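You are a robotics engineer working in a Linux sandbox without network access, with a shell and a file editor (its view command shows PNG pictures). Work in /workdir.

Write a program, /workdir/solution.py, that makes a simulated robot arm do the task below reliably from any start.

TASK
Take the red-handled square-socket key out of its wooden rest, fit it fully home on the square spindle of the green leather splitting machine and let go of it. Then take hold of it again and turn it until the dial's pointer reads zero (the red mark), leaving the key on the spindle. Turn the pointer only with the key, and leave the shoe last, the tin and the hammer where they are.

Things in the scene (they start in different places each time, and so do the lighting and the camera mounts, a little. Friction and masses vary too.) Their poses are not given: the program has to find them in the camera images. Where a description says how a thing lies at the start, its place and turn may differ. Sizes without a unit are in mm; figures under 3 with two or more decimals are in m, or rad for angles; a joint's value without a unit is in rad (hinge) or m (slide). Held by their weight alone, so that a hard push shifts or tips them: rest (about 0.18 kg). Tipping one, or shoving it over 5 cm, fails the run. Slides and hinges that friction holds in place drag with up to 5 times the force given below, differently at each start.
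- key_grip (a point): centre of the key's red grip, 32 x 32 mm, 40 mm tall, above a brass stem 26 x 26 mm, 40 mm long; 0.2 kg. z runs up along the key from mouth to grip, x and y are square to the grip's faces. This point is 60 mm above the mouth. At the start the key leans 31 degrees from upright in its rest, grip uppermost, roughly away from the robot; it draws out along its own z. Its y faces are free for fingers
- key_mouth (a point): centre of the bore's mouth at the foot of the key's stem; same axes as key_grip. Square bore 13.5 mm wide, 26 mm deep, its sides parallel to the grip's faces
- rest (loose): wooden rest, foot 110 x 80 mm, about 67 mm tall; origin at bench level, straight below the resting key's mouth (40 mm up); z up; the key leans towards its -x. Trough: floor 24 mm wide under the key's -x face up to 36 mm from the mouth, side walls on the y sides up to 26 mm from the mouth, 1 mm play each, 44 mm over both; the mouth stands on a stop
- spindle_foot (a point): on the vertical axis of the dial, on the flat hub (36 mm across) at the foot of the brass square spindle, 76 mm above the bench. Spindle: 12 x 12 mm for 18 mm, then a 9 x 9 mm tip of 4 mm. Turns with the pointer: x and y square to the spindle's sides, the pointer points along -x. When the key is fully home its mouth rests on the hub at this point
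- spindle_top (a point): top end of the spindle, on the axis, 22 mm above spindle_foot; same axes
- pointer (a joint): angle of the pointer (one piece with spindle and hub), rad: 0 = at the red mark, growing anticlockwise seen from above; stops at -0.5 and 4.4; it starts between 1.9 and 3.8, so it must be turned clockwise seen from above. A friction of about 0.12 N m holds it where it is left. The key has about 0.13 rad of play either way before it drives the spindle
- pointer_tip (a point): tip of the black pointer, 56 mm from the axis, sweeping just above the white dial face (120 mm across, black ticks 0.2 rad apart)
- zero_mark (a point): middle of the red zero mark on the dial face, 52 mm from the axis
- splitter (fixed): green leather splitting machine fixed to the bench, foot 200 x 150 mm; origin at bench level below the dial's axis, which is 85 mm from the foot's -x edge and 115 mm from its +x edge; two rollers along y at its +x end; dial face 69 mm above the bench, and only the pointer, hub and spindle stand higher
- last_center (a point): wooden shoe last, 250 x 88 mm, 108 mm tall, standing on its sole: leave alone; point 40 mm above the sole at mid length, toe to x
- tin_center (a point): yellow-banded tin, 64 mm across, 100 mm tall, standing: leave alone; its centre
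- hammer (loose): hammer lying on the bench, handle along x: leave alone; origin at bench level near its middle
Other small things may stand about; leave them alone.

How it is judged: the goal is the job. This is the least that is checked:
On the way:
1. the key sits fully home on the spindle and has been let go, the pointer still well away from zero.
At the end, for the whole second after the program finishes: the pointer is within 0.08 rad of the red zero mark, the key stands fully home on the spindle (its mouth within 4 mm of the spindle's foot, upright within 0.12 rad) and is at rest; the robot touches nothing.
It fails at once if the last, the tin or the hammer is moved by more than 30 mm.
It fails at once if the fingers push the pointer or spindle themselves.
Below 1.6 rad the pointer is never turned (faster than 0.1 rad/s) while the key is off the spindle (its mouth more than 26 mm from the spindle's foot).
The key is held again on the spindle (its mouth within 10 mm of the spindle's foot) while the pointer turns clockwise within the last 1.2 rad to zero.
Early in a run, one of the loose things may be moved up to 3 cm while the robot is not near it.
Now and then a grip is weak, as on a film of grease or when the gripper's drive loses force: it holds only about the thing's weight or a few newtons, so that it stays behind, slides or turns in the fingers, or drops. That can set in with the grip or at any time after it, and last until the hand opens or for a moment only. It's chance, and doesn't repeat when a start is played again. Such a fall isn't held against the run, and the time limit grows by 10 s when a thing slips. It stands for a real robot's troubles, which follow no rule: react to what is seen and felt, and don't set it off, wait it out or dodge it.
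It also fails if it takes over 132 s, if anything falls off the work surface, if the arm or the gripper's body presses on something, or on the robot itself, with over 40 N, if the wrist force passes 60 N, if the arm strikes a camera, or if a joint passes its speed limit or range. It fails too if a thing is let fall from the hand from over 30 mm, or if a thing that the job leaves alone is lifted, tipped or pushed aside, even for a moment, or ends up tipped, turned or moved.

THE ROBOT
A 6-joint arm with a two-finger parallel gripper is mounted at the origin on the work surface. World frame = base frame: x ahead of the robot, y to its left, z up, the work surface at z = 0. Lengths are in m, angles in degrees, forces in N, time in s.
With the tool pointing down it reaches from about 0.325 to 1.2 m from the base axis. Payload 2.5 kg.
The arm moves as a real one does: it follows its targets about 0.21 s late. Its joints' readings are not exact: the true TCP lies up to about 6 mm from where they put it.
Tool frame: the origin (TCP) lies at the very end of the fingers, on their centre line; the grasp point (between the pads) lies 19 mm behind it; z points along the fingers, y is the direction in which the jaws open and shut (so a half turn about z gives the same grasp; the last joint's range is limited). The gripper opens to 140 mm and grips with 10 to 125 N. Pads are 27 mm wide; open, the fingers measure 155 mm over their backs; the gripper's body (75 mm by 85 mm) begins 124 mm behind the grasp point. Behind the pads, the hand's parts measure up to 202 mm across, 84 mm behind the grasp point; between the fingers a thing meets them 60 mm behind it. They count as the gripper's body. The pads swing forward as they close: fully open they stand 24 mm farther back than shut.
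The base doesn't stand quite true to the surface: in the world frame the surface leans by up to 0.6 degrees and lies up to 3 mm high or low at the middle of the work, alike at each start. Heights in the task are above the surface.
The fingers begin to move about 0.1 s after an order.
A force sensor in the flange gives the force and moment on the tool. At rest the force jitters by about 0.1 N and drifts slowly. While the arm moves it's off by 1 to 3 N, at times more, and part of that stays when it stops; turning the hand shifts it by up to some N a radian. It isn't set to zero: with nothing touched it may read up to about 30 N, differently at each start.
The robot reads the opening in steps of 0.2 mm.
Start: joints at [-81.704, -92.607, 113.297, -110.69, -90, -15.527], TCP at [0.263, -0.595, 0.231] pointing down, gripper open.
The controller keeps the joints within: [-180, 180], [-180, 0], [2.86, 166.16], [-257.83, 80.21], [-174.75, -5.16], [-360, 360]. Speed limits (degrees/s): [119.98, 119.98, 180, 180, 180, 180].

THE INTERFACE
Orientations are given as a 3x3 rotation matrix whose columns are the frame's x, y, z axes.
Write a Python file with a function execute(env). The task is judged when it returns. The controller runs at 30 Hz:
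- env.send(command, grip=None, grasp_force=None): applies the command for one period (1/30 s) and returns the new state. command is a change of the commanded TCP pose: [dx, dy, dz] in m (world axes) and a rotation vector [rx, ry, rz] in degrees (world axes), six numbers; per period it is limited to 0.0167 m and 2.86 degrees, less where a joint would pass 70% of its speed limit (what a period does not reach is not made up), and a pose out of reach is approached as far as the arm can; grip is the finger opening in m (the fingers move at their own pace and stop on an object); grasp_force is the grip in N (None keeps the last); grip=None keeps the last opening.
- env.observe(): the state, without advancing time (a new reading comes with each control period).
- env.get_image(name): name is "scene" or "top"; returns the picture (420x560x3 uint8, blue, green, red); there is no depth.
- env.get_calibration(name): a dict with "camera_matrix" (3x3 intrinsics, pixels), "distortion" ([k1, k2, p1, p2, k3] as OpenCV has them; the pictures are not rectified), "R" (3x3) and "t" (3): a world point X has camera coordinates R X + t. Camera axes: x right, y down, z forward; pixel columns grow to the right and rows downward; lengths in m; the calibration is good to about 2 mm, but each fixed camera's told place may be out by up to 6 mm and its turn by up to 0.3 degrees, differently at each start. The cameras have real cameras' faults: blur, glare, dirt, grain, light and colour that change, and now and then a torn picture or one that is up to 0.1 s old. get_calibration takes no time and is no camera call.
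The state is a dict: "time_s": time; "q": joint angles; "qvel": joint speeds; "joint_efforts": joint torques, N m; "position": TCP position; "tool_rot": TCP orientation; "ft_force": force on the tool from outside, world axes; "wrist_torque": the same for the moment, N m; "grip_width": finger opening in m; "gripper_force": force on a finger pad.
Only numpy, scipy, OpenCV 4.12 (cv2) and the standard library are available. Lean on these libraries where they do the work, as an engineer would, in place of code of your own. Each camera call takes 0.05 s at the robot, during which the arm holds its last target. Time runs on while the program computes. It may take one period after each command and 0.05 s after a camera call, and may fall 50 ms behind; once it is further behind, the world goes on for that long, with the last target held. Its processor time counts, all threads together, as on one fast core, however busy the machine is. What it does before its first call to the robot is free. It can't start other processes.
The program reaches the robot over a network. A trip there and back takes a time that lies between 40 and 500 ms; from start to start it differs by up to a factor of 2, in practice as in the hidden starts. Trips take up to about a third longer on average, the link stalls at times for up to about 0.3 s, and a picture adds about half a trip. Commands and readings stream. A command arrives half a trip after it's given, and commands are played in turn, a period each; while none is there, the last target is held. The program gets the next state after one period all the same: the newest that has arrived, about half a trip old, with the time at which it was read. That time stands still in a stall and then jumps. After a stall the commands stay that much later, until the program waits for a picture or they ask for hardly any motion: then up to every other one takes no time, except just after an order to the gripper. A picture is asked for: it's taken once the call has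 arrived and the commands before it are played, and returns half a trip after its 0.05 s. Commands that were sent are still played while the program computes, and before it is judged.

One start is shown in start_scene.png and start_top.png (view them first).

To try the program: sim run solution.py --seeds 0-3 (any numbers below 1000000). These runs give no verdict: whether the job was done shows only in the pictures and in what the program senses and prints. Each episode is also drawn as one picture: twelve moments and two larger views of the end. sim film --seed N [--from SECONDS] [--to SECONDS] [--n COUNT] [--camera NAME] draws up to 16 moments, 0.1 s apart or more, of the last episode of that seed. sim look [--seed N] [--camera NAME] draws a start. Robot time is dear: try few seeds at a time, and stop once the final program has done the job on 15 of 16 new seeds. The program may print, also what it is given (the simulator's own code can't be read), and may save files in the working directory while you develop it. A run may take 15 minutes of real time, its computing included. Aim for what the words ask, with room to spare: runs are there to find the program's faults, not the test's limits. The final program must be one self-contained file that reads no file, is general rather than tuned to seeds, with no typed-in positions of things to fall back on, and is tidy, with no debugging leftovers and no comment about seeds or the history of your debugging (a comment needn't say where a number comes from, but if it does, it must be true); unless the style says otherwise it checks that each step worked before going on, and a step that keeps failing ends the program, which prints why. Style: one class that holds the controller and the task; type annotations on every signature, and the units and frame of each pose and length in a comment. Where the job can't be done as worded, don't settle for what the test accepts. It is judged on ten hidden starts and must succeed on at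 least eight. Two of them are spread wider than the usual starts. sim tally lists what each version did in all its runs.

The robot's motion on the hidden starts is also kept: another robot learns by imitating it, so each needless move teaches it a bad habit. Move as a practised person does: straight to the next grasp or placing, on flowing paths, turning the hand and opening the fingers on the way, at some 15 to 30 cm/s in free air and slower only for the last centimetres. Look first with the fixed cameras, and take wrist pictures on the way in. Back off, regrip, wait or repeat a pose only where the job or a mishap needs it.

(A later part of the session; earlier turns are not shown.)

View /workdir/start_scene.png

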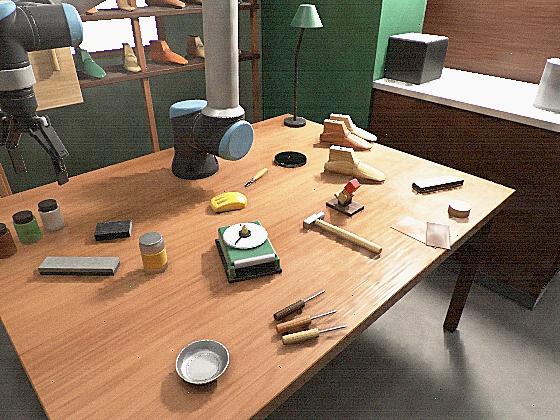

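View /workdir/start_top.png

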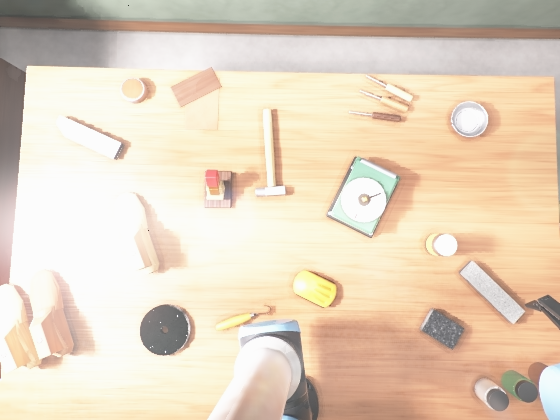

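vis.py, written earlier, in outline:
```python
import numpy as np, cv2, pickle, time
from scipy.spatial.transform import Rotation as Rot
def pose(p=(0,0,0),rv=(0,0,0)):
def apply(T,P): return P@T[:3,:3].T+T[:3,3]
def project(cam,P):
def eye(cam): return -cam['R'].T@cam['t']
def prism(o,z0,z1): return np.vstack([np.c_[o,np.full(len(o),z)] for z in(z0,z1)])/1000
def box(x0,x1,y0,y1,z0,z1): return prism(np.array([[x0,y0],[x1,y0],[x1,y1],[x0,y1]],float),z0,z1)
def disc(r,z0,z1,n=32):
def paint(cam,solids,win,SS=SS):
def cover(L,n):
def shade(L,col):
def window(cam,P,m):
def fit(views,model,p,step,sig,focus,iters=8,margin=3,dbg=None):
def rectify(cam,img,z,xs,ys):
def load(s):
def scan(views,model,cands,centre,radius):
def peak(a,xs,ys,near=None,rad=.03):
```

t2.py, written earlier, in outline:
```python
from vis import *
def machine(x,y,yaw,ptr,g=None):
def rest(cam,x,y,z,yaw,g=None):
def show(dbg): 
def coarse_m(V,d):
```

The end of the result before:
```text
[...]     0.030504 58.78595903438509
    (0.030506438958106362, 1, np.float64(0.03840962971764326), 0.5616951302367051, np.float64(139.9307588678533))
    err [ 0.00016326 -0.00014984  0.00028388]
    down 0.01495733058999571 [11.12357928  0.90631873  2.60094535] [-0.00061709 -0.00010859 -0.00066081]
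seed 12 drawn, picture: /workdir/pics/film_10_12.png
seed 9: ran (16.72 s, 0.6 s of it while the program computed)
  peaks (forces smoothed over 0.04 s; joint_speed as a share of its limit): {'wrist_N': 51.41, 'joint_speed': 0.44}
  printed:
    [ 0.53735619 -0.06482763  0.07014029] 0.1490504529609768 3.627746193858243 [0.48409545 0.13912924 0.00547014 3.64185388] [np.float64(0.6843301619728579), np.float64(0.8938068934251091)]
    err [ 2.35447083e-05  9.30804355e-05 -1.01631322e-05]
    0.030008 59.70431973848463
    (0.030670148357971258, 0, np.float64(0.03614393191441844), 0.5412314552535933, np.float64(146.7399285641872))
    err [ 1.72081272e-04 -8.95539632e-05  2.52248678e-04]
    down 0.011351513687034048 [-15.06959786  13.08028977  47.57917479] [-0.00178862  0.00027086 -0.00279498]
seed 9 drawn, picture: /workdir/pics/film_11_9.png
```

```bash
cd /workdir; cat > pl.py <<'E'
import sys,pickle,numpy as np,cv2
def plot(series,t,W=1500,H=230):
    o=[]
    for name,Y in series:
        Y=np.array(Y,float).reshape(len(t),-1);im=np.full((H,W,3),255,np.uint8);lo,hi=Y.min(),Y.max();hi+=1e-9
        X=60+(t-t[0])/(t[-1]-t[0])*(W-70)
        for k in range(int(t[0])+1,int(t[-1])+1):
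            x=int(60+(k-t[0])/(t[-1]-t[0])*(W-70));cv2.line(im,(x,0),(x,H),(225,)*3);cv2.putText(im,str(k),(x,H-3),0,.4,(0,0,0))
        for v in np.linspace(lo,hi,5):
            y=int(H-15-(v-lo)/(hi-lo)*(H-30));cv2.line(im,(60,y),(W,y),(225,)*3);cv2.putText(im,'%.3g'%v,(0,y),0,.4,(0,0,0))
        for y,c in zip(Y.T,[(0,0,220),(0,160,0),(220,0,0)]):
            cv2.polylines(im,[np.c_[X,H-15-(y-lo)/(hi-lo)*(H-30)].astype(np.int32)],False,c)
        cv2.putText(im,name,(70,14),0,.5,(0,0,0));o.append(im)
    return np.vstack(o)
def series(s,a=0,b=999):
    D=pickle.load(open(f'data/r{s}.pkl','rb'));S=[x[2] for x in D['S'] if a<=x[2]['time_s']<=b]
    g=lambda k:np.array([x[k] for x in S]);p=g('position')
    return plot([('pos mm',1000*(p-p[-1])),('F',g('ft_force')-g('ft_force')[0]),('M',g('wrist_torque')-g('wrist_torque')[0]),('width, gf',np.c_[g('grip_width')*1000,g('gripper_force')])],g('time_s'),H=190)
if __name__=='__main__':
    cv2.imwrite('z.png',np.vstack([series(*map(float,a.split(':'))) if 0 else series(int(a.split(':')[0]),*map(float,a.split(':')[1:])) for a in sys.argv[1:]]))
E
python3 pl.py 1 9
python3 -c "
from vis import *
o=[]
for s in(1,12,9):
  D=pickle.load(open(f'data/r{s}.pkl','rb'));N=D['N'];r=[]
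  for i,P in((2,N['K'][:3,3]+(0,0,.09)),(4,N['K'][:3,3]+(0,0,.06)),(5,N['X']+(0,0,.09)),(6,N['X']+(0,0,.07))):
    n,im=D['I'][i][:2];u,v=project(N['cams'][n],P).astype(int);r.append(cv2.resize(im[v-38:v+38,u-38:u+38],None,fx=6,fy=6,interpolation=cv2.INTER_CUBIC))
  o.append(np.hstack(r))
cv2.imwrite('z2.png',np.vstack(o))"
```

View /workdir/z.png

View /workdir/z2.png

View /workdir/pics/film_9_1.png

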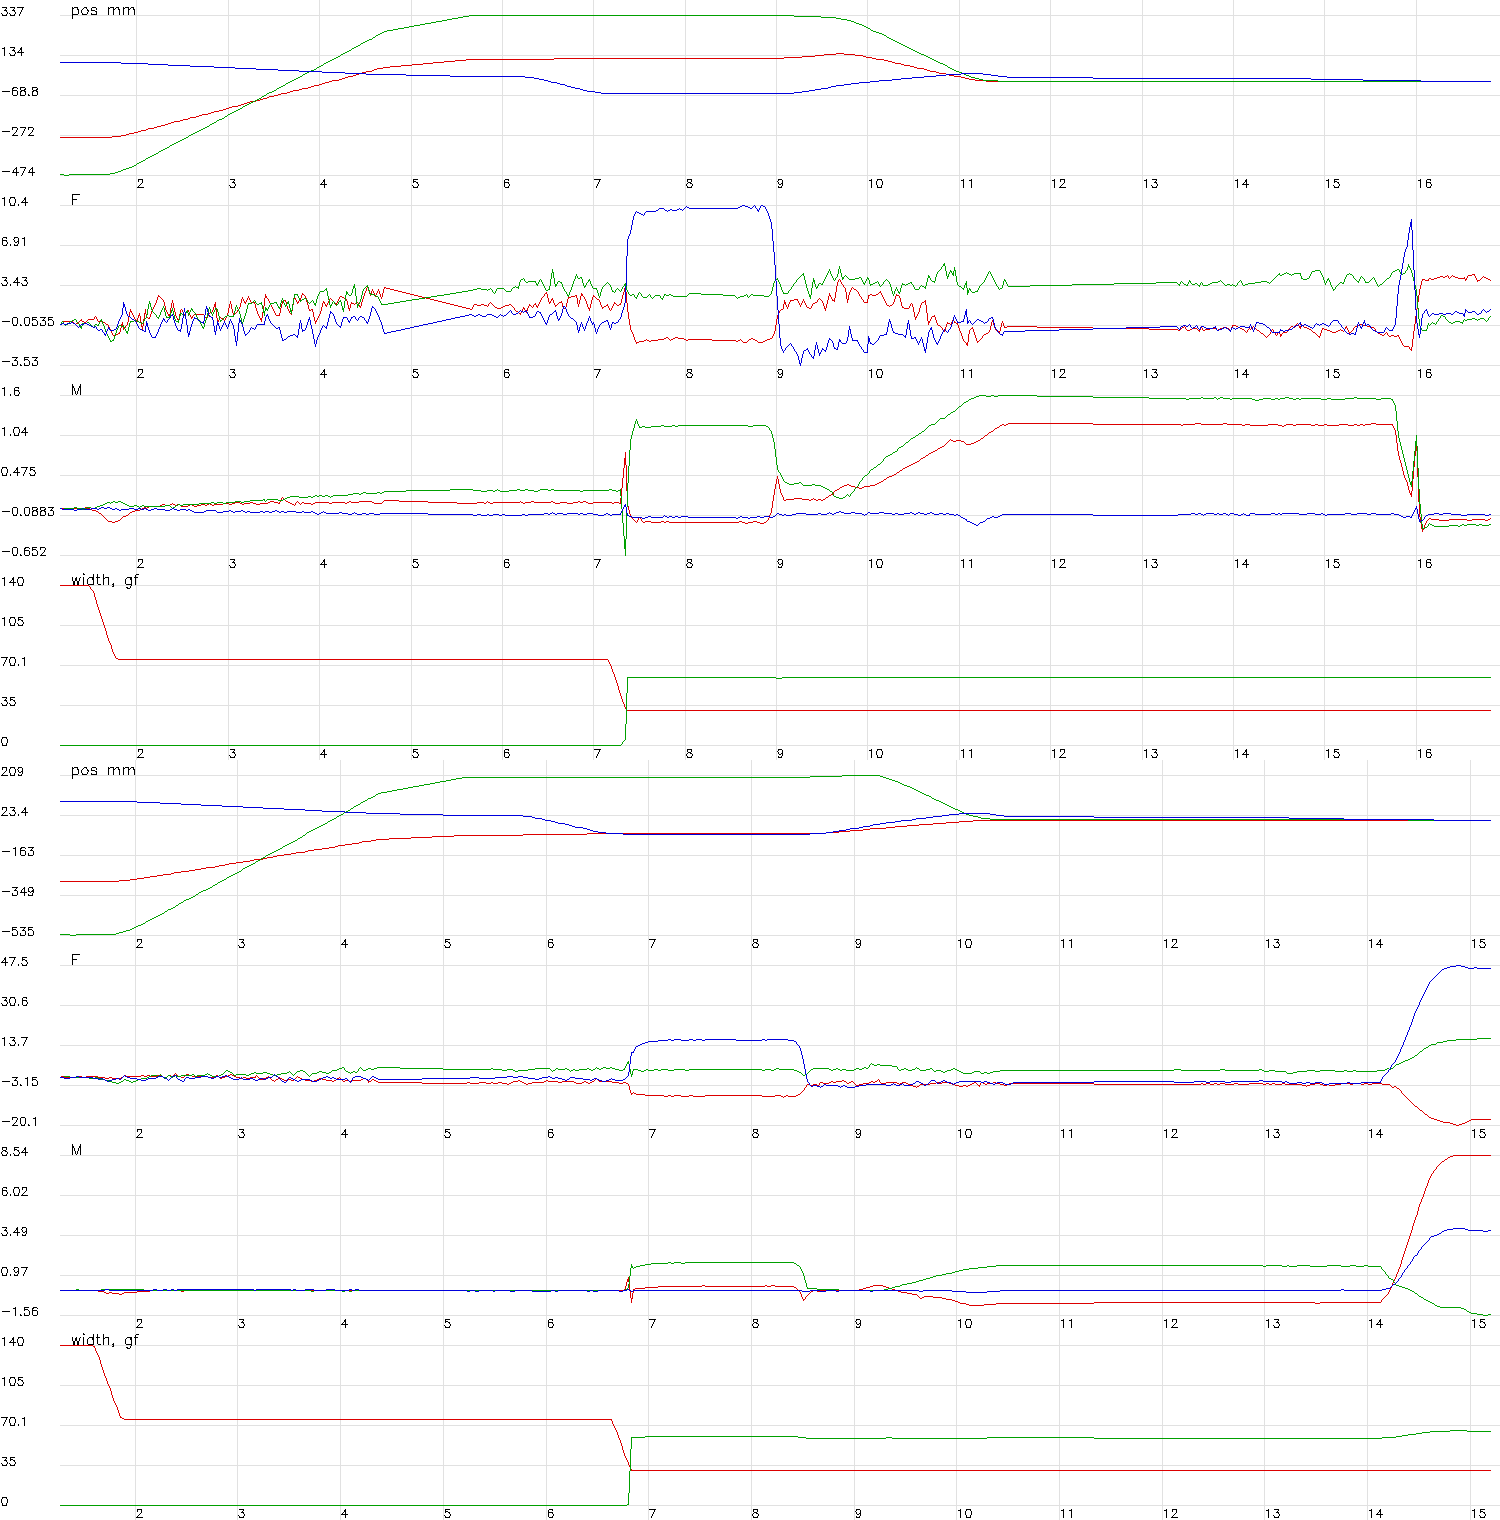

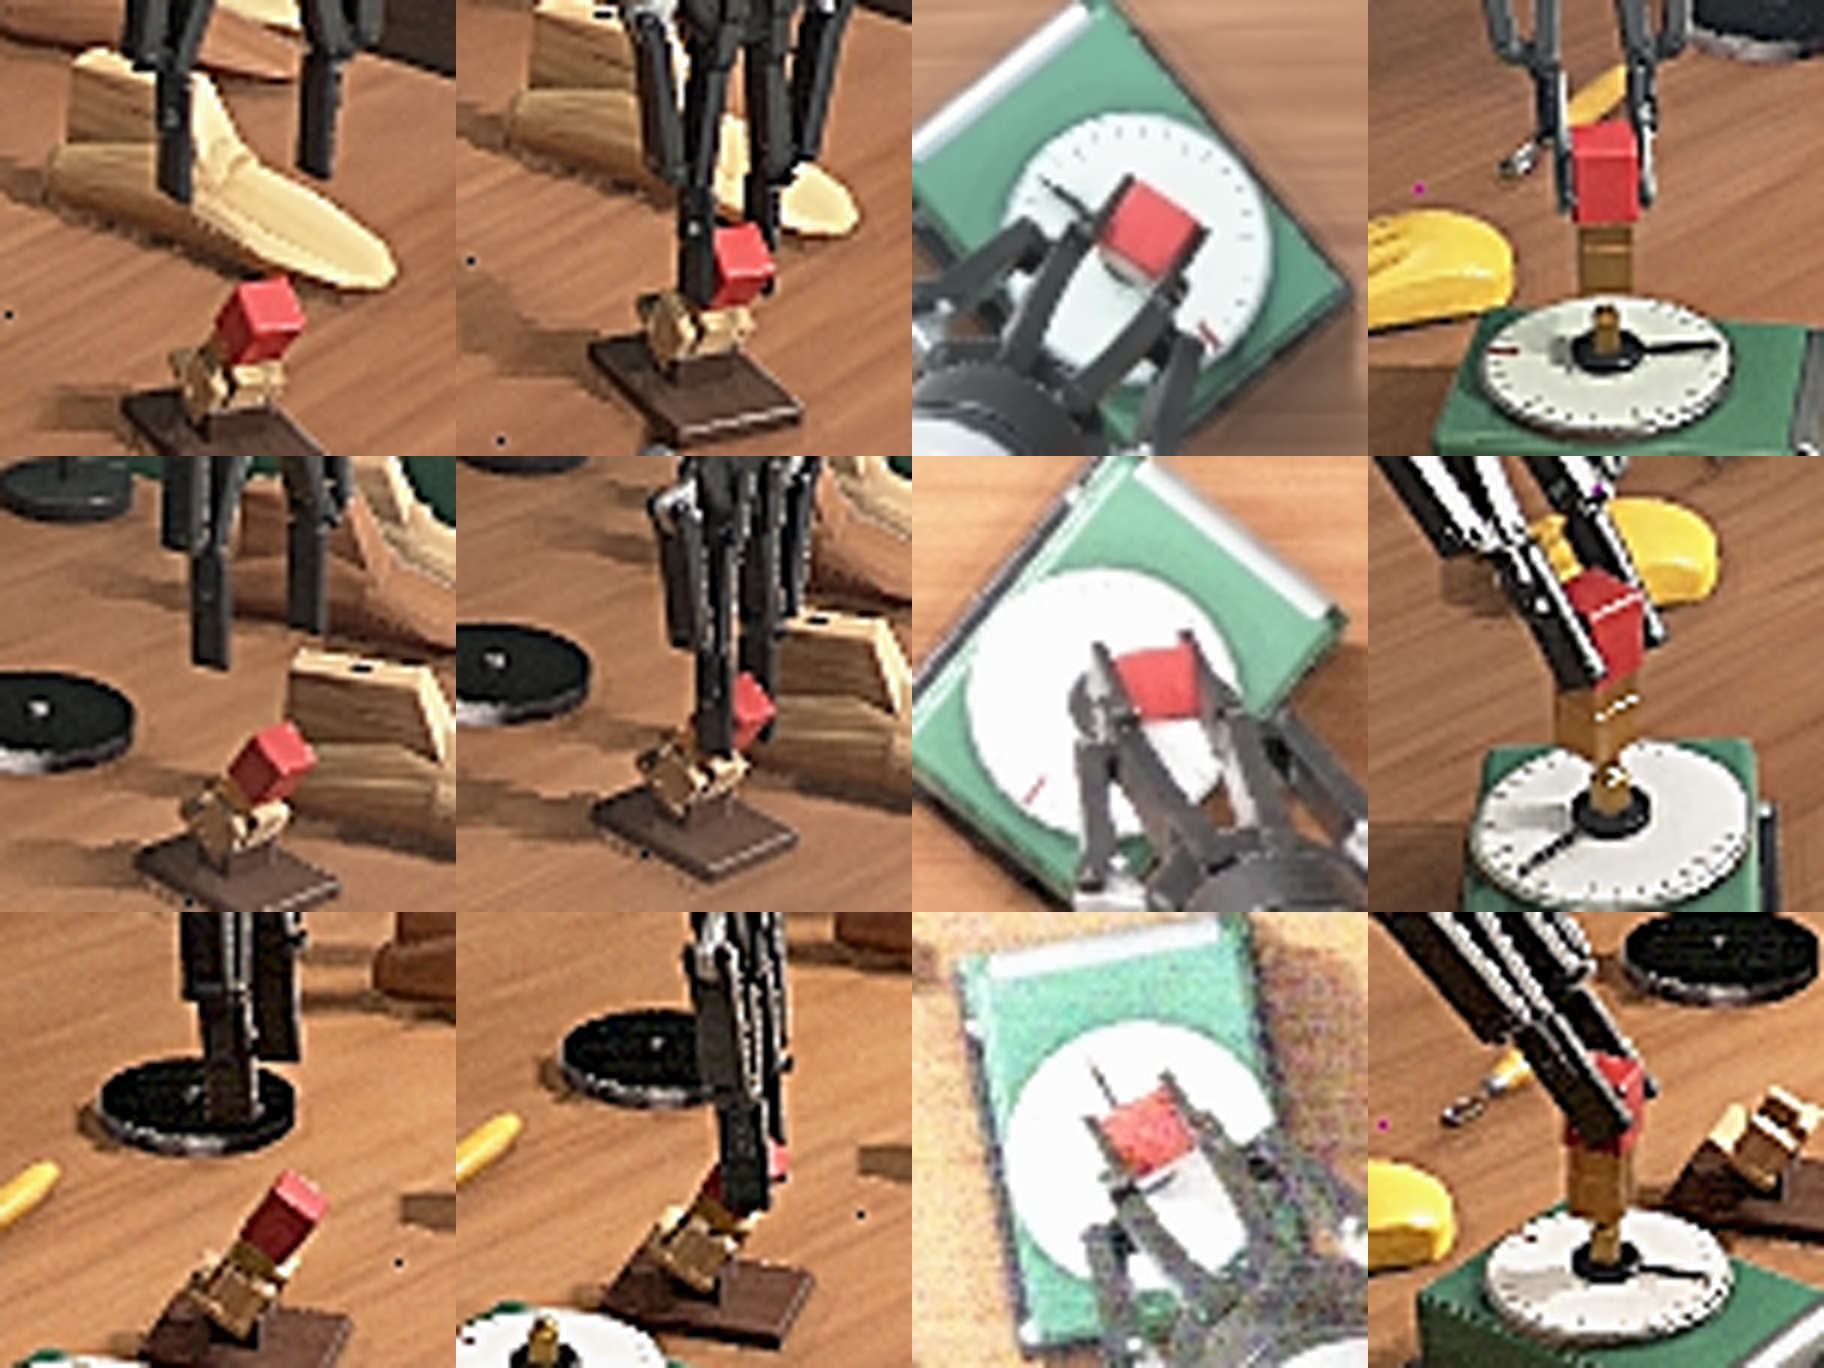

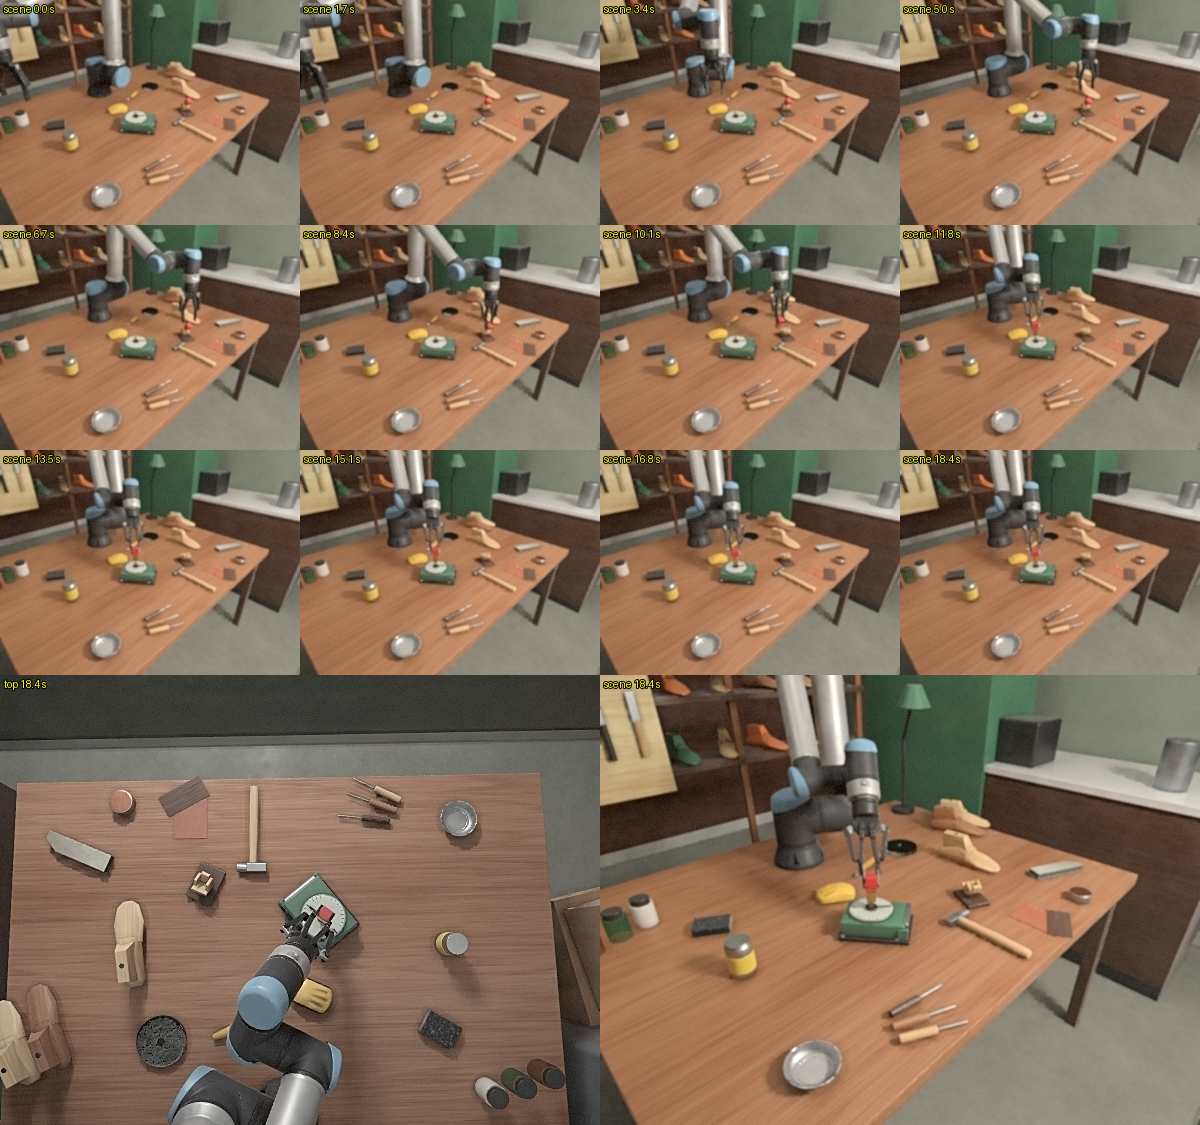

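```bash
cd /workdir; cat > t3.py <<'E'
from vis import *
from t2 import *
import vis
def paint(cam,solids,win,SS=SS):
    x0,y0,w,h=win
    L=np.zeros((h*SS,w*SS),np.uint8)
    uv=np.rint(((project(cam,np.vstack([s for _,s in solids]))-(x0,y0)+.5)*SS-.5)*16).astype(np.int32)
    U=np.split(uv,np.cumsum([len(s) for _,s in solids]))
    for i in np.argsort([r for r,_ in solids],kind='stable'):
        u=U[i];n=len(u)//2;i=int(i)
        if n>4:
            cv2.fillConvexPoly(L,cv2.convexHull(u),6*i+1,shift=4);F=[(4,u[n:]),(5,u[n-1::-1].copy())]
        else: F=enumerate(u[FACES])
        for j,f in F:
            if cv2.contourArea(f,True)<0: cv2.fillConvexPoly(L,f,6*i+1+j,shift=4)
    return L
def shade(L,lut):
    im=cv2.LUT(cv2.merge([L]*4),lut)
    return cv2.GaussianBlur(cv2.resize(im,None,fx=1/SS,fy=1/SS,interpolation=cv2.INTER_AREA).astype(np.float32),(5,5),vis.BLUR).reshape(-1,4)
def fit(views,model,p,step,sig,focus,iters=8,margin=3,dbg=None,ref=None,p0=None):
    p=np.array(p,float);p0=p.copy() if p0 is None else p0;step=np.array(step,float);sig=np.array(sig,float)
    for it in range(iters):
        H=np.diag((step/sig)**2);g=-H@((p-p0)/step);info=[]
        for name,(cam,img) in views.items():
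            S=model(p,name);F=[S[i] for i in focus];win=window(cam,np.vstack([s for _,s in F]),margin);x0,y0,w,h=win
            I=img[y0:y0+h,x0:x0+w].reshape(-1,3).astype(np.float32)
            m=paint(cam,F,win,1)>0
            m=cv2.dilate(m.astype(np.uint8),cv2.getStructuringElement(cv2.MORPH_ELLIPSE,(2*margin+1,)*2)).ravel()>0
            L=paint(cam,S,win);n=6*len(S)+1;C,used=cover(L,n);C=C[m];Im=I[m];W=np.ones(len(C),np.float32)
            B=np.zeros_like(Im) if ref is None else ref[name][y0:y0+h,x0:x0+w].reshape(-1,3)[m].astype('f')
            B=(B-B.mean(0))/50
            C=np.c_[C,C[:,:1]*B]
            mean=Im.mean(0)
            for _ in range(3):
                CW=C.T*W;A=np.linalg.inv(CW@C+0.05*np.eye(C.shape[1]))
                col=A@(CW@(Im-mean));r=Im-mean-C@col;e=(r**2).sum(1)
                s2=np.median(e)+12;W=1/(1+e/(4*s2))
            lut=np.zeros((256,1,4),np.uint8);lut[:,0,:3]=mean;lut[used,0,:3]=np.clip(mean+col[:-3],0,255);lut[0,0,3]=255;B=B@col[-3:]/255
            J=[]
            for d in np.diag(step):
                S2=model(p+d,name);S3=model(p-d,name)
                if all(np.array_equal(a[1],b[1]) for a,b in zip(S,S2)): J.append(np.zeros_like(r));continue
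                j=(shade(paint(cam,S2,win),lut)-shade(paint(cam,S3,win),lut))[m]/2;j=j[:,:3]+j[:,3:]*B
                J.append(j-C@(A@(CW@j)))
            J=np.array(J).reshape(len(p),-1);JW=J*np.repeat(W,3)/(4*s2)
            H=H+JW@J.T;g=g+JW@r.ravel()
            info.append(1-np.sum(W*e)/np.sum(W*((Im-mean)**2).sum(1)))
            if dbg is not None:
                o=np.zeros_like(I);o[m]=Im-r;dbg[name]=(I.reshape(h,w,3),o.reshape(h,w,3),np.sqrt(s2))
        d=np.linalg.solve(H,g);p+=np.clip(d*1.3,-4,4)*step
        if abs(d).max()<0.05:break
    return p,np.sqrt(np.diag(np.linalg.inv(H)))*step,info,it
GF=np.array([15.8,23,0,13.5,30,-22,11])
def held(cam,T,K,g):
    e=apply(np.linalg.inv(T),eye(cam));S=[(0,apply(K,box(-13,13,-13,13,0,26))),(0,apply(K,box(-13,13,-13,13,26,40))),(0,apply(K,KEY[1]))]
    for s in(1,-1):
        M=T@pose(rv=(0,0,0 if s>0 else np.pi));r=1 if s*e[1]>.016 else -1
        S+=[(r,apply(M,box(-g[3],g[3],g[0],g[1],-65,g[2]))),(2*r,apply(M,box(-g[6],g[6],g[1],g[4],-75,g[5])))]
        S+=[(3 if e[2]<-.3 else -3,apply(M@pose((0,.024,-.066),(-.12,0,0)),box(-17,17,-5,5,-90,0)))]
    return S
if __name__=='__main__':
 o=[];gs=[]
 for s in(1,12,9):
  D=pickle.load(open(f'data/r{s}.pkl','rb'));N=D['N'];G=N['G'];row=[]
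  pre=lambda n,im:cv2.GaussianBlur(im,(0,0),.6) if n=='scene' else im
  ref={n:pre(n,im) for n,im,*_ in D['I'][:2]}
  for i in(5,7):
    V={n:(N['cams'][n],pre(n,im)) for n,im,*_ in D['I'][i:i+2]};dbg={}
    def m(p,n):
        K=pose(p[:3])@N['Kh'];T=K@pose((p[3],0,p[4]))@G;K=K@pose(rv=(0,p[5],0))
        return held(V[n][0],T,K,p[6:] if len(p)>6 else GF)
    t=time.time();p,sd,info,it=fit(V,m,np.zeros(6),[.0012]*5+[.03],[.02]*3+[.005,.005,.015],[0,2,3,6],ref=ref,iters=25,dbg=dbg)
    print(s,(p*1000).round(1),(sd*1000).round(1),np.round(info,2),it,round(time.time()-t,2))
    row.append(show(dbg))
    p2,*_=fit(V,m,[*p,*GF],[.0012]*5+[.03]+[1]*7,[.02]*3+[.005,.005,.015]+[3]*7,[0,2,3,6],ref=ref,iters=15);print('      ',(p2[:6]*1000).round(1),p2[6:].round(1))
  o.append(np.hstack(row))
 cv2.imwrite('z.png',np.vstack(o))
E
OMP_NUM_THREADS=1 python3 t3.py
```

View /workdir/z.png

```text
1 [ -2.3   1.7   1.3   2.9   1.5 -25.3] [0.4 0.3 0.3 0.5 0.6 7. ] [0.97 0.94] 24 0.8
       [ -2.3   1.7   1.2   1.4   2.8 -26.9] [ 17.2  21.2   0.1  12.5  27.6 -30.6   4.4]
1 [ -2.3   1.7   1.3   2.5   2.  -29.4] [0.4 0.3 0.4 0.5 0.6 7.2] [0.97 0.94] 23 0.67
       [ -2.3   1.6   1.3   1.4   2.8 -31.2] [ 17.2  21.5   0.   12.2  28.  -28.2   3. ]
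12 [ -3.9  -0.6  -1.9  -3.8   4.  -10.7] [0.4 0.1 0.3 0.5 0.4 6.7] [0.96 0.94] 24 0.75
       [ -4.   -1.1  -1.5  -4.9   2.2 -14.4] [ 17.1  21.2  -1.3  13.1  27.3 -35.    7.4]
12 [ -4.5  -0.8  -1.9  -4.6   4.  -19.5] [0.4 0.1 0.3 0.5 0.4 6.5] [0.97 0.94] 10 0.39
       [ -4.7  -1.2  -1.5  -5.9   2.  -25.2] [ 17.   21.3  -1.7  13.1  27.4 -35.6   7.4]
9 [  1.4  -2.6  -4.7  -2.2   8.4 -27.6] [0.2 0.2 0.3 0.3 0.3 5.6] [0.93 0.97] 8 0.32
       [  1.2  -3.   -4.7  -2.3   8.5 -37.5] [ 16.1  21.2   0.6  13.1  27.3 -30.9   5.9]
9 [  1.5  -2.5  -4.7  -2.    8.5 -26.1] [0.3 0.2 0.3 0.3 0.3 5.7] [0.93 0.97] 5 0.18
       [  1.2  -2.9  -4.7  -2.1   8.5 -36.2] [ 16.1  21.3   0.6  13.   27.1 -32.2   6. ]
```

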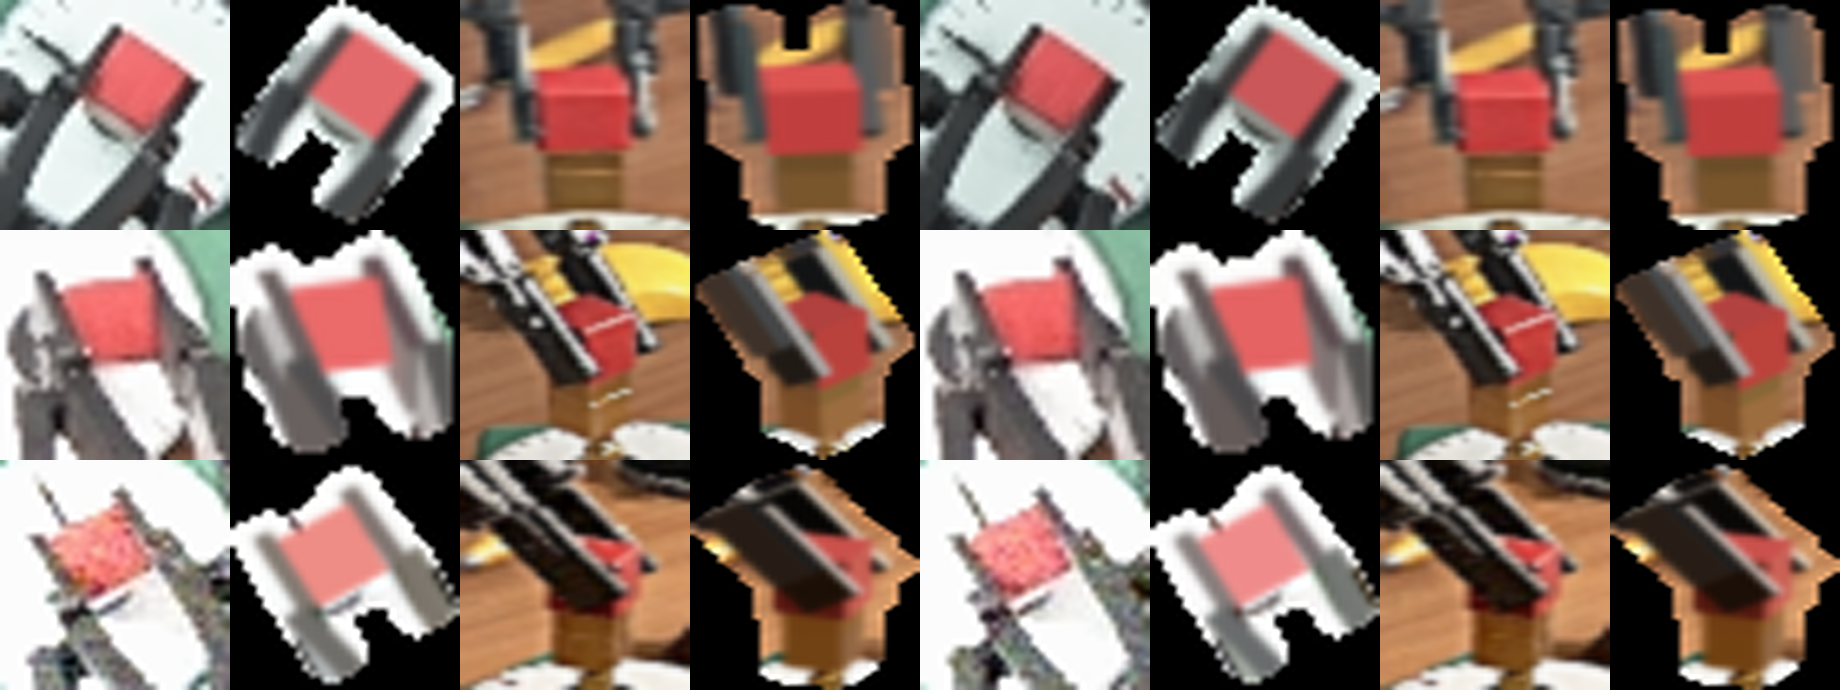

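```bash
cd /workdir; python3 -c "
from vis import *
np.set_printoptions(suppress=True,linewidth=200,precision=2)
for s,dz in((1,1.3),(12,-1.7),(9,-4.7)):
  D=pickle.load(open(f'data/r{s}.pkl','rb'));N=D['N'];i0=D['I'][-1][3]+14;S=[x[2] for x in D['S'][i0:]];print(s,N['Kh'][:2,0],N['Kh'][:2,1])
  cz=np.cumsum([x[0][2] for x in D['S'][i0:]])*1000
  for k,x in enumerate(S):
    p=1000*(x['position']-S[0]['position']);f=x['ft_force']-S[0]['ft_force']
    if p[2]+12+dz<1.5 and (k%2==0 or k<len(S)-18): print(round(x['time_s'],2),'cmd %.1f'%(cz[k]+12+dz),p+(0,0,12+dz),f,x['wrist_torque']-S[0]['wrist_torque'])
"
```

```text
1 [-0.8  0.6] [-0.6 -0.8]
15.68 cmd -3.2 [-0.   0.   1.3] [-0.22  0.25  0.3 ] [-0.01  0.   -0.02]
15.71 cmd -3.5 [-0.    0.    0.99] [-0.57  0.4  -0.03] [-0.01  0.01 -0.01]
15.74 cmd -3.8 [ 0.   -0.01  0.7 ] [-0.49  0.9   0.02] [-0.01 -0.   -0.  ]
15.78 cmd -4.1 [-0.   -0.    0.39] [-0.53  1.    0.5 ] [-0.09 -0.11 -0.01]
15.81 cmd -4.4 [ 0.09 -0.06  0.26] [-0.46  1.16  3.76] [-0.42 -0.51 -0.01]
15.84 cmd -4.4 [ 0.23 -0.14  0.17] [-1.06  0.66  5.05] [-0.57 -0.69 -0.04]
15.88 cmd -4.4 [ 0.35 -0.21  0.06] [-1.41  0.79  6.68] [-0.73 -0.87 -0.05]
15.9 cmd -4.4 [ 0.44 -0.27 -0.02] [-1.45  1.11  7.4 ] [-0.84 -1.02 -0.04]
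15.92 cmd -4.4 [ 0.5  -0.29 -0.08] [-1.46  1.52  8.26] [-0.91 -1.1  -0.04]
15.95 cmd -4.4 [ 0.61 -0.35 -0.21] [-1.77  0.99  9.67] [-1.02 -1.24 -0.05]
16.01 cmd -4.4 [ 0.77 -0.44 -0.48] [ 1.58 -0.7   0.92] [-0.19 -0.52  0.1 ]
16.04 cmd -4.4 [ 0.53 -0.32 -1.17] [ 3.4  -3.64 -0.65] [-1.27 -1.42 -0.12]
16.07 cmd -4.4 [ 0.48 -0.35 -1.54] [ 4.45 -4.14  1.39] [-1.51 -1.83 -0.1 ]
16.11 cmd -4.4 [ 0.54 -0.39 -1.77] [ 4.35 -4.22  1.8 ] [-1.37 -1.81 -0.03]
16.13 cmd -4.4 [ 0.57 -0.4  -1.98] [ 4.31 -3.57  1.32] [-1.34 -1.78 -0.01]
16.14 cmd -4.4 [ 0.56 -0.4  -2.05] [ 4.54 -3.75  1.24] [-1.33 -1.76 -0.01]
16.18 cmd -4.4 [ 0.57 -0.4  -2.36] [ 4.39 -3.45  1.5 ] [-1.34 -1.79 -0.01]
16.21 cmd -4.4 [ 0.56 -0.39 -2.64] [ 4.46 -3.63  1.4 ] [-1.34 -1.79 -0.  ]
16.31 cmd -4.4 [ 0.56 -0.4  -3.17] [ 4.56 -2.98  1.42] [-1.36 -1.8  -0.  ]
16.37 cmd -4.4 [ 0.56 -0.41 -3.33] [ 4.52 -3.47  1.51] [-1.34 -1.78 -0.  ]
16.43 cmd -4.4 [ 0.56 -0.41 -3.44] [ 4.61 -3.39  1.67] [-1.34 -1.78 -0.01]
16.51 cmd -4.4 [ 0.57 -0.41 -3.49] [ 4.51 -3.55  1.47] [-1.34 -1.77 -0.02]
16.54 cmd -4.4 [ 0.56 -0.41 -3.52] [ 4.32 -3.34  1.83] [-1.34 -1.79 -0.02]
16.64 cmd -4.4 [ 0.57 -0.41 -3.53] [ 4.83 -3.18  1.65] [-1.34 -1.77 -0.02]
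16.71 cmd -4.4 [ 0.57 -0.4  -3.55] [ 4.44 -3.14  1.47] [-1.34 -1.77 -0.01]
16.77 cmd -4.4 [ 0.57 -0.41 -3.55] [ 4.5  -3.42  1.6 ] [-1.35 -1.78 -0.02]
12 [-0.99 -0.14] [ 0.14 -0.99]
16.76 cmd -3.5 [ 0.   -0.01  1.45] [ 0.84 -0.8   0.68] [ 0.06  0.04 -0.01]
16.79 cmd -3.8 [0.01 0.   1.15] [ 0.73 -0.92  0.77] [ 0.06  0.04 -0.02]
16.82 cmd -4.1 [-0.    0.    0.84] [ 0.38 -0.85  0.79] [ 0.05  0.01 -0.01]
16.86 cmd -4.4 [0.01 0.01 0.54] [ 0.25 -1.05  0.75] [0.07 0.01 0.  ]
16.89 cmd -4.7 [ 0.01 -0.    0.26] [ 0.49 -0.85  0.54] [0.06 0.01 0.  ]
16.92 cmd -5.0 [ 0.01 -0.    0.02] [ 0.98 -0.75  0.42] [ 0.03  0.03 -0.02]
16.94 cmd -5.3 [ 0.01 -0.01 -0.19] [-0.06 -0.46  3.16] [ 0.23 -0.38  0.06]
16.98 cmd -5.3 [ 0.13 -0.09 -0.3 ] [-0.38 -0.3   5.88] [ 0.42 -0.86  0.16]
17.02 cmd -5.3 [ 0.29 -0.21 -0.41] [-0.65  0.46  8.22] [ 0.63 -1.31  0.24]
17.05 cmd -5.3 [ 0.41 -0.29 -0.5 ] [-0.78  0.02 10.46] [ 0.82 -1.63  0.32]
17.08 cmd -5.3 [ 0.53 -0.39 -0.59] [-1.23  0.48 12.16] [ 0.97 -1.97  0.4 ]
17.11 cmd -5.3 [ 0.61 -0.46 -0.66] [-1.61  0.79 13.81] [ 1.1  -2.21  0.45]
17.14 cmd -5.3 [ 0.74 -0.54 -0.75] [-2.32  0.81 15.77] [ 1.26 -2.55  0.54]
17.18 cmd -5.3 [ 0.84 -0.62 -0.87] [-2.42  1.27 17.88] [ 1.49 -2.8   0.66]
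17.21 cmd -5.3 [ 0.95 -0.7  -0.97] [-3.14  2.27 20.58] [ 1.73 -3.05  0.77]
17.24 cmd -5.3 [ 1.05 -0.76 -1.09] [-3.53  3.06 22.11] [ 1.9  -3.41  0.84]
17.27 cmd -5.3 [ 1.16 -0.83 -1.2 ] [-4.53  3.17 24.59] [ 2.27 -3.61  1.06]
17.31 cmd -5.3 [ 1.26 -0.87 -1.33] [-5.93  4.47 27.41] [ 2.67 -3.77  1.29]
17.34 cmd -5.3 [ 1.34 -0.93 -1.47] [-7.14  5.47 30.05] [ 3.01 -3.95  1.46]
17.43 cmd -5.3 [ 1.47 -0.98 -1.96] [4.12 3.2  3.2 ] [ 1.69 -1.47  0.84]
17.48 cmd -5.3 [ 0.79 -0.34 -3.47] [11.67  0.01 -3.36] [ 0.36 -3.43 -0.08]
17.56 cmd -5.3 [ 0.68  0.04 -4.23] [12.27  0.94  0.95] [ 0.75 -4.19  0.1 ]
17.62 cmd -5.3 [ 0.75  0.01 -4.27] [11.33  1.08  1.99] [ 0.92 -4.08  0.19]
17.67 cmd -5.3 [ 0.77 -0.01 -4.3 ] [11.41  0.81  2.22] [ 0.88 -4.08  0.16]
17.77 cmd -5.3 [ 0.76 -0.01 -4.37] [11.34  0.86  2.46] [ 0.87 -4.1   0.16]
17.82 cmd -5.3 [ 0.77 -0.02 -4.36] [11.16  0.79  2.22] [ 0.82 -4.09  0.14]
17.9 cmd -5.3 [ 0.78 -0.03 -4.37] [11.27  0.91  2.19] [ 0.86 -4.11  0.18]
17.97 cmd -5.3 [ 0.78 -0.04 -4.36] [11.12  0.91  2.6 ] [ 0.88 -4.09  0.17]
9 [-0.88 -0.47] [ 0.47 -0.88]
13.72 cmd -2.6 [-0.   -0.    1.36] [-0.17 -0.71 -1.08] [-0.   -0.01  0.01]
13.75 cmd -2.9 [0.   0.02 1.14] [ 0.07 -0.85 -1.01] [ 0.   -0.02  0.04]
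13.78 cmd -3.2 [-0.    0.01  0.84] [-0.12 -0.44 -0.72] [-0.01 -0.02  0.02]
13.81 cmd -3.5 [-0.    0.01  0.61] [-0.08 -0.67 -0.58] [ 0.   -0.02  0.01]
13.84 cmd -3.8 [-0.    0.01  0.32] [-0.2  -0.62 -0.69] [-0.01 -0.01 -0.  ]
13.88 cmd -4.1 [-0.01  0.02  0.05] [-0.13 -0.34 -0.89] [-0.01 -0.    0.01]
13.89 cmd -4.4 [-0.    0.01 -0.05] [-0.12 -0.51 -0.87] [-0.01 -0.02  0.01]
13.93 cmd -4.7 [-0.01  0.02 -0.27] [ 0.07 -0.71 -0.99] [ 0.   -0.03  0.  ]
13.95 cmd -5.0 [-0.01  0.01 -0.43] [-0.2  -0.51 -0.31] [-0.   -0.02 -0.  ]
13.98 cmd -5.3 [-0.    0.01 -0.64] [ 0.26 -0.73 -0.65] [ 0.02 -0.    0.01]
14.03 cmd -5.6 [-0.    0.01 -0.93] [-0.3  -0.46 -0.49] [-0.01 -0.01 -0.  ]
14.06 cmd -5.9 [-0.    0.01 -1.19] [ 0.03 -0.79 -0.48] [-0.   -0.02  0.01]
14.12 cmd -6.2 [ 0.    0.   -1.71] [-0.08 -0.38 -0.66] [-0.   -0.01 -0.  ]
14.16 cmd -6.5 [ 0.01  0.01 -1.99] [-0.36 -0.14  1.87] [ 0.28 -0.31  0.06]
14.19 cmd -6.8 [ 0.11 -0.04 -2.12] [-0.49  0.46  3.72] [ 0.54 -0.61  0.1 ]
14.22 cmd -6.8 [ 0.2  -0.09 -2.2 ] [-0.51  0.31  5.09] [ 0.74 -0.82  0.16]
14.24 cmd -6.8 [ 0.29 -0.13 -2.3 ] [-1.63  0.76  7.21] [ 1.14 -0.86  0.33]
14.28 cmd -6.8 [ 0.36 -0.15 -2.47] [-1.29  1.78  8.48] [ 1.55 -1.14  0.47]
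14.28 cmd -6.8 [ 0.39 -0.16 -2.51] [-1.45  2.1   9.3 ] [ 1.7  -1.23  0.51]
14.32 cmd -6.8 [ 0.5  -0.16 -2.63] [-2.91  2.91 12.87] [ 2.35 -1.29  0.82]
14.35 cmd -6.8 [ 0.62 -0.19 -2.74] [-4.39  3.66 16.12] [ 3.01 -1.39  1.12]
14.43 cmd -6.8 [ 0.89 -0.25 -2.99] [-7.86  5.01 24.49] [ 4.5  -1.57  1.82]
14.46 cmd -6.8 [ 1.01 -0.27 -3.09] [-9.26  5.89 28.08] [ 5.13 -1.67  2.12]
14.48 cmd -6.8 [ 1.1  -0.29 -3.16] [-10.01   6.74  30.73] [ 5.63 -1.8   2.31]
14.51 cmd -6.8 [ 1.19 -0.3  -3.24] [-11.01   7.23  32.84] [ 6.12 -1.91  2.52]
14.54 cmd -6.8 [ 1.31 -0.31 -3.36] [-12.36   8.48  36.37] [ 6.78 -2.04  2.82]
14.59 cmd -6.8 [ 1.5  -0.34 -3.48] [-13.98   9.82  41.09] [ 7.64 -2.27  3.18]
14.62 cmd -6.8 [ 1.6  -0.36 -3.56] [-14.85  10.62  42.8 ] [ 8.08 -2.34  3.39]
14.68 cmd -6.8 [ 1.73 -0.37 -3.63] [-15.61  11.41  45.24] [ 8.6  -2.56  3.57]
14.72 cmd -6.8 [ 1.78 -0.38 -3.64] [-15.91  11.6   46.73] [ 8.83 -2.61  3.69]
14.78 cmd -6.8 [ 1.87 -0.39 -3.68] [-16.57  12.31  48.14] [ 9.14 -2.62  3.85]
14.84 cmd -6.8 [ 1.9  -0.39 -3.71] [-17.29  12.44  48.46] [ 9.27 -2.64  3.9 ]
14.93 cmd -6.8 [ 1.93 -0.4  -3.74] [-16.62  12.77  48.53] [ 9.33 -2.69  3.9 ]
15.03 cmd -6.8 [ 1.95 -0.37 -3.74] [-15.19  12.88  47.59] [ 9.28 -3.03  3.78]
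15.08 cmd -6.8 [ 1.95 -0.37 -3.75] [-15.16  13.13  47.68] [ 9.29 -3.07  3.78]
15.14 cmd -6.8 [ 1.95 -0.36 -3.76] [-14.96  13.28  47.66] [ 9.29 -3.11  3.76]
```

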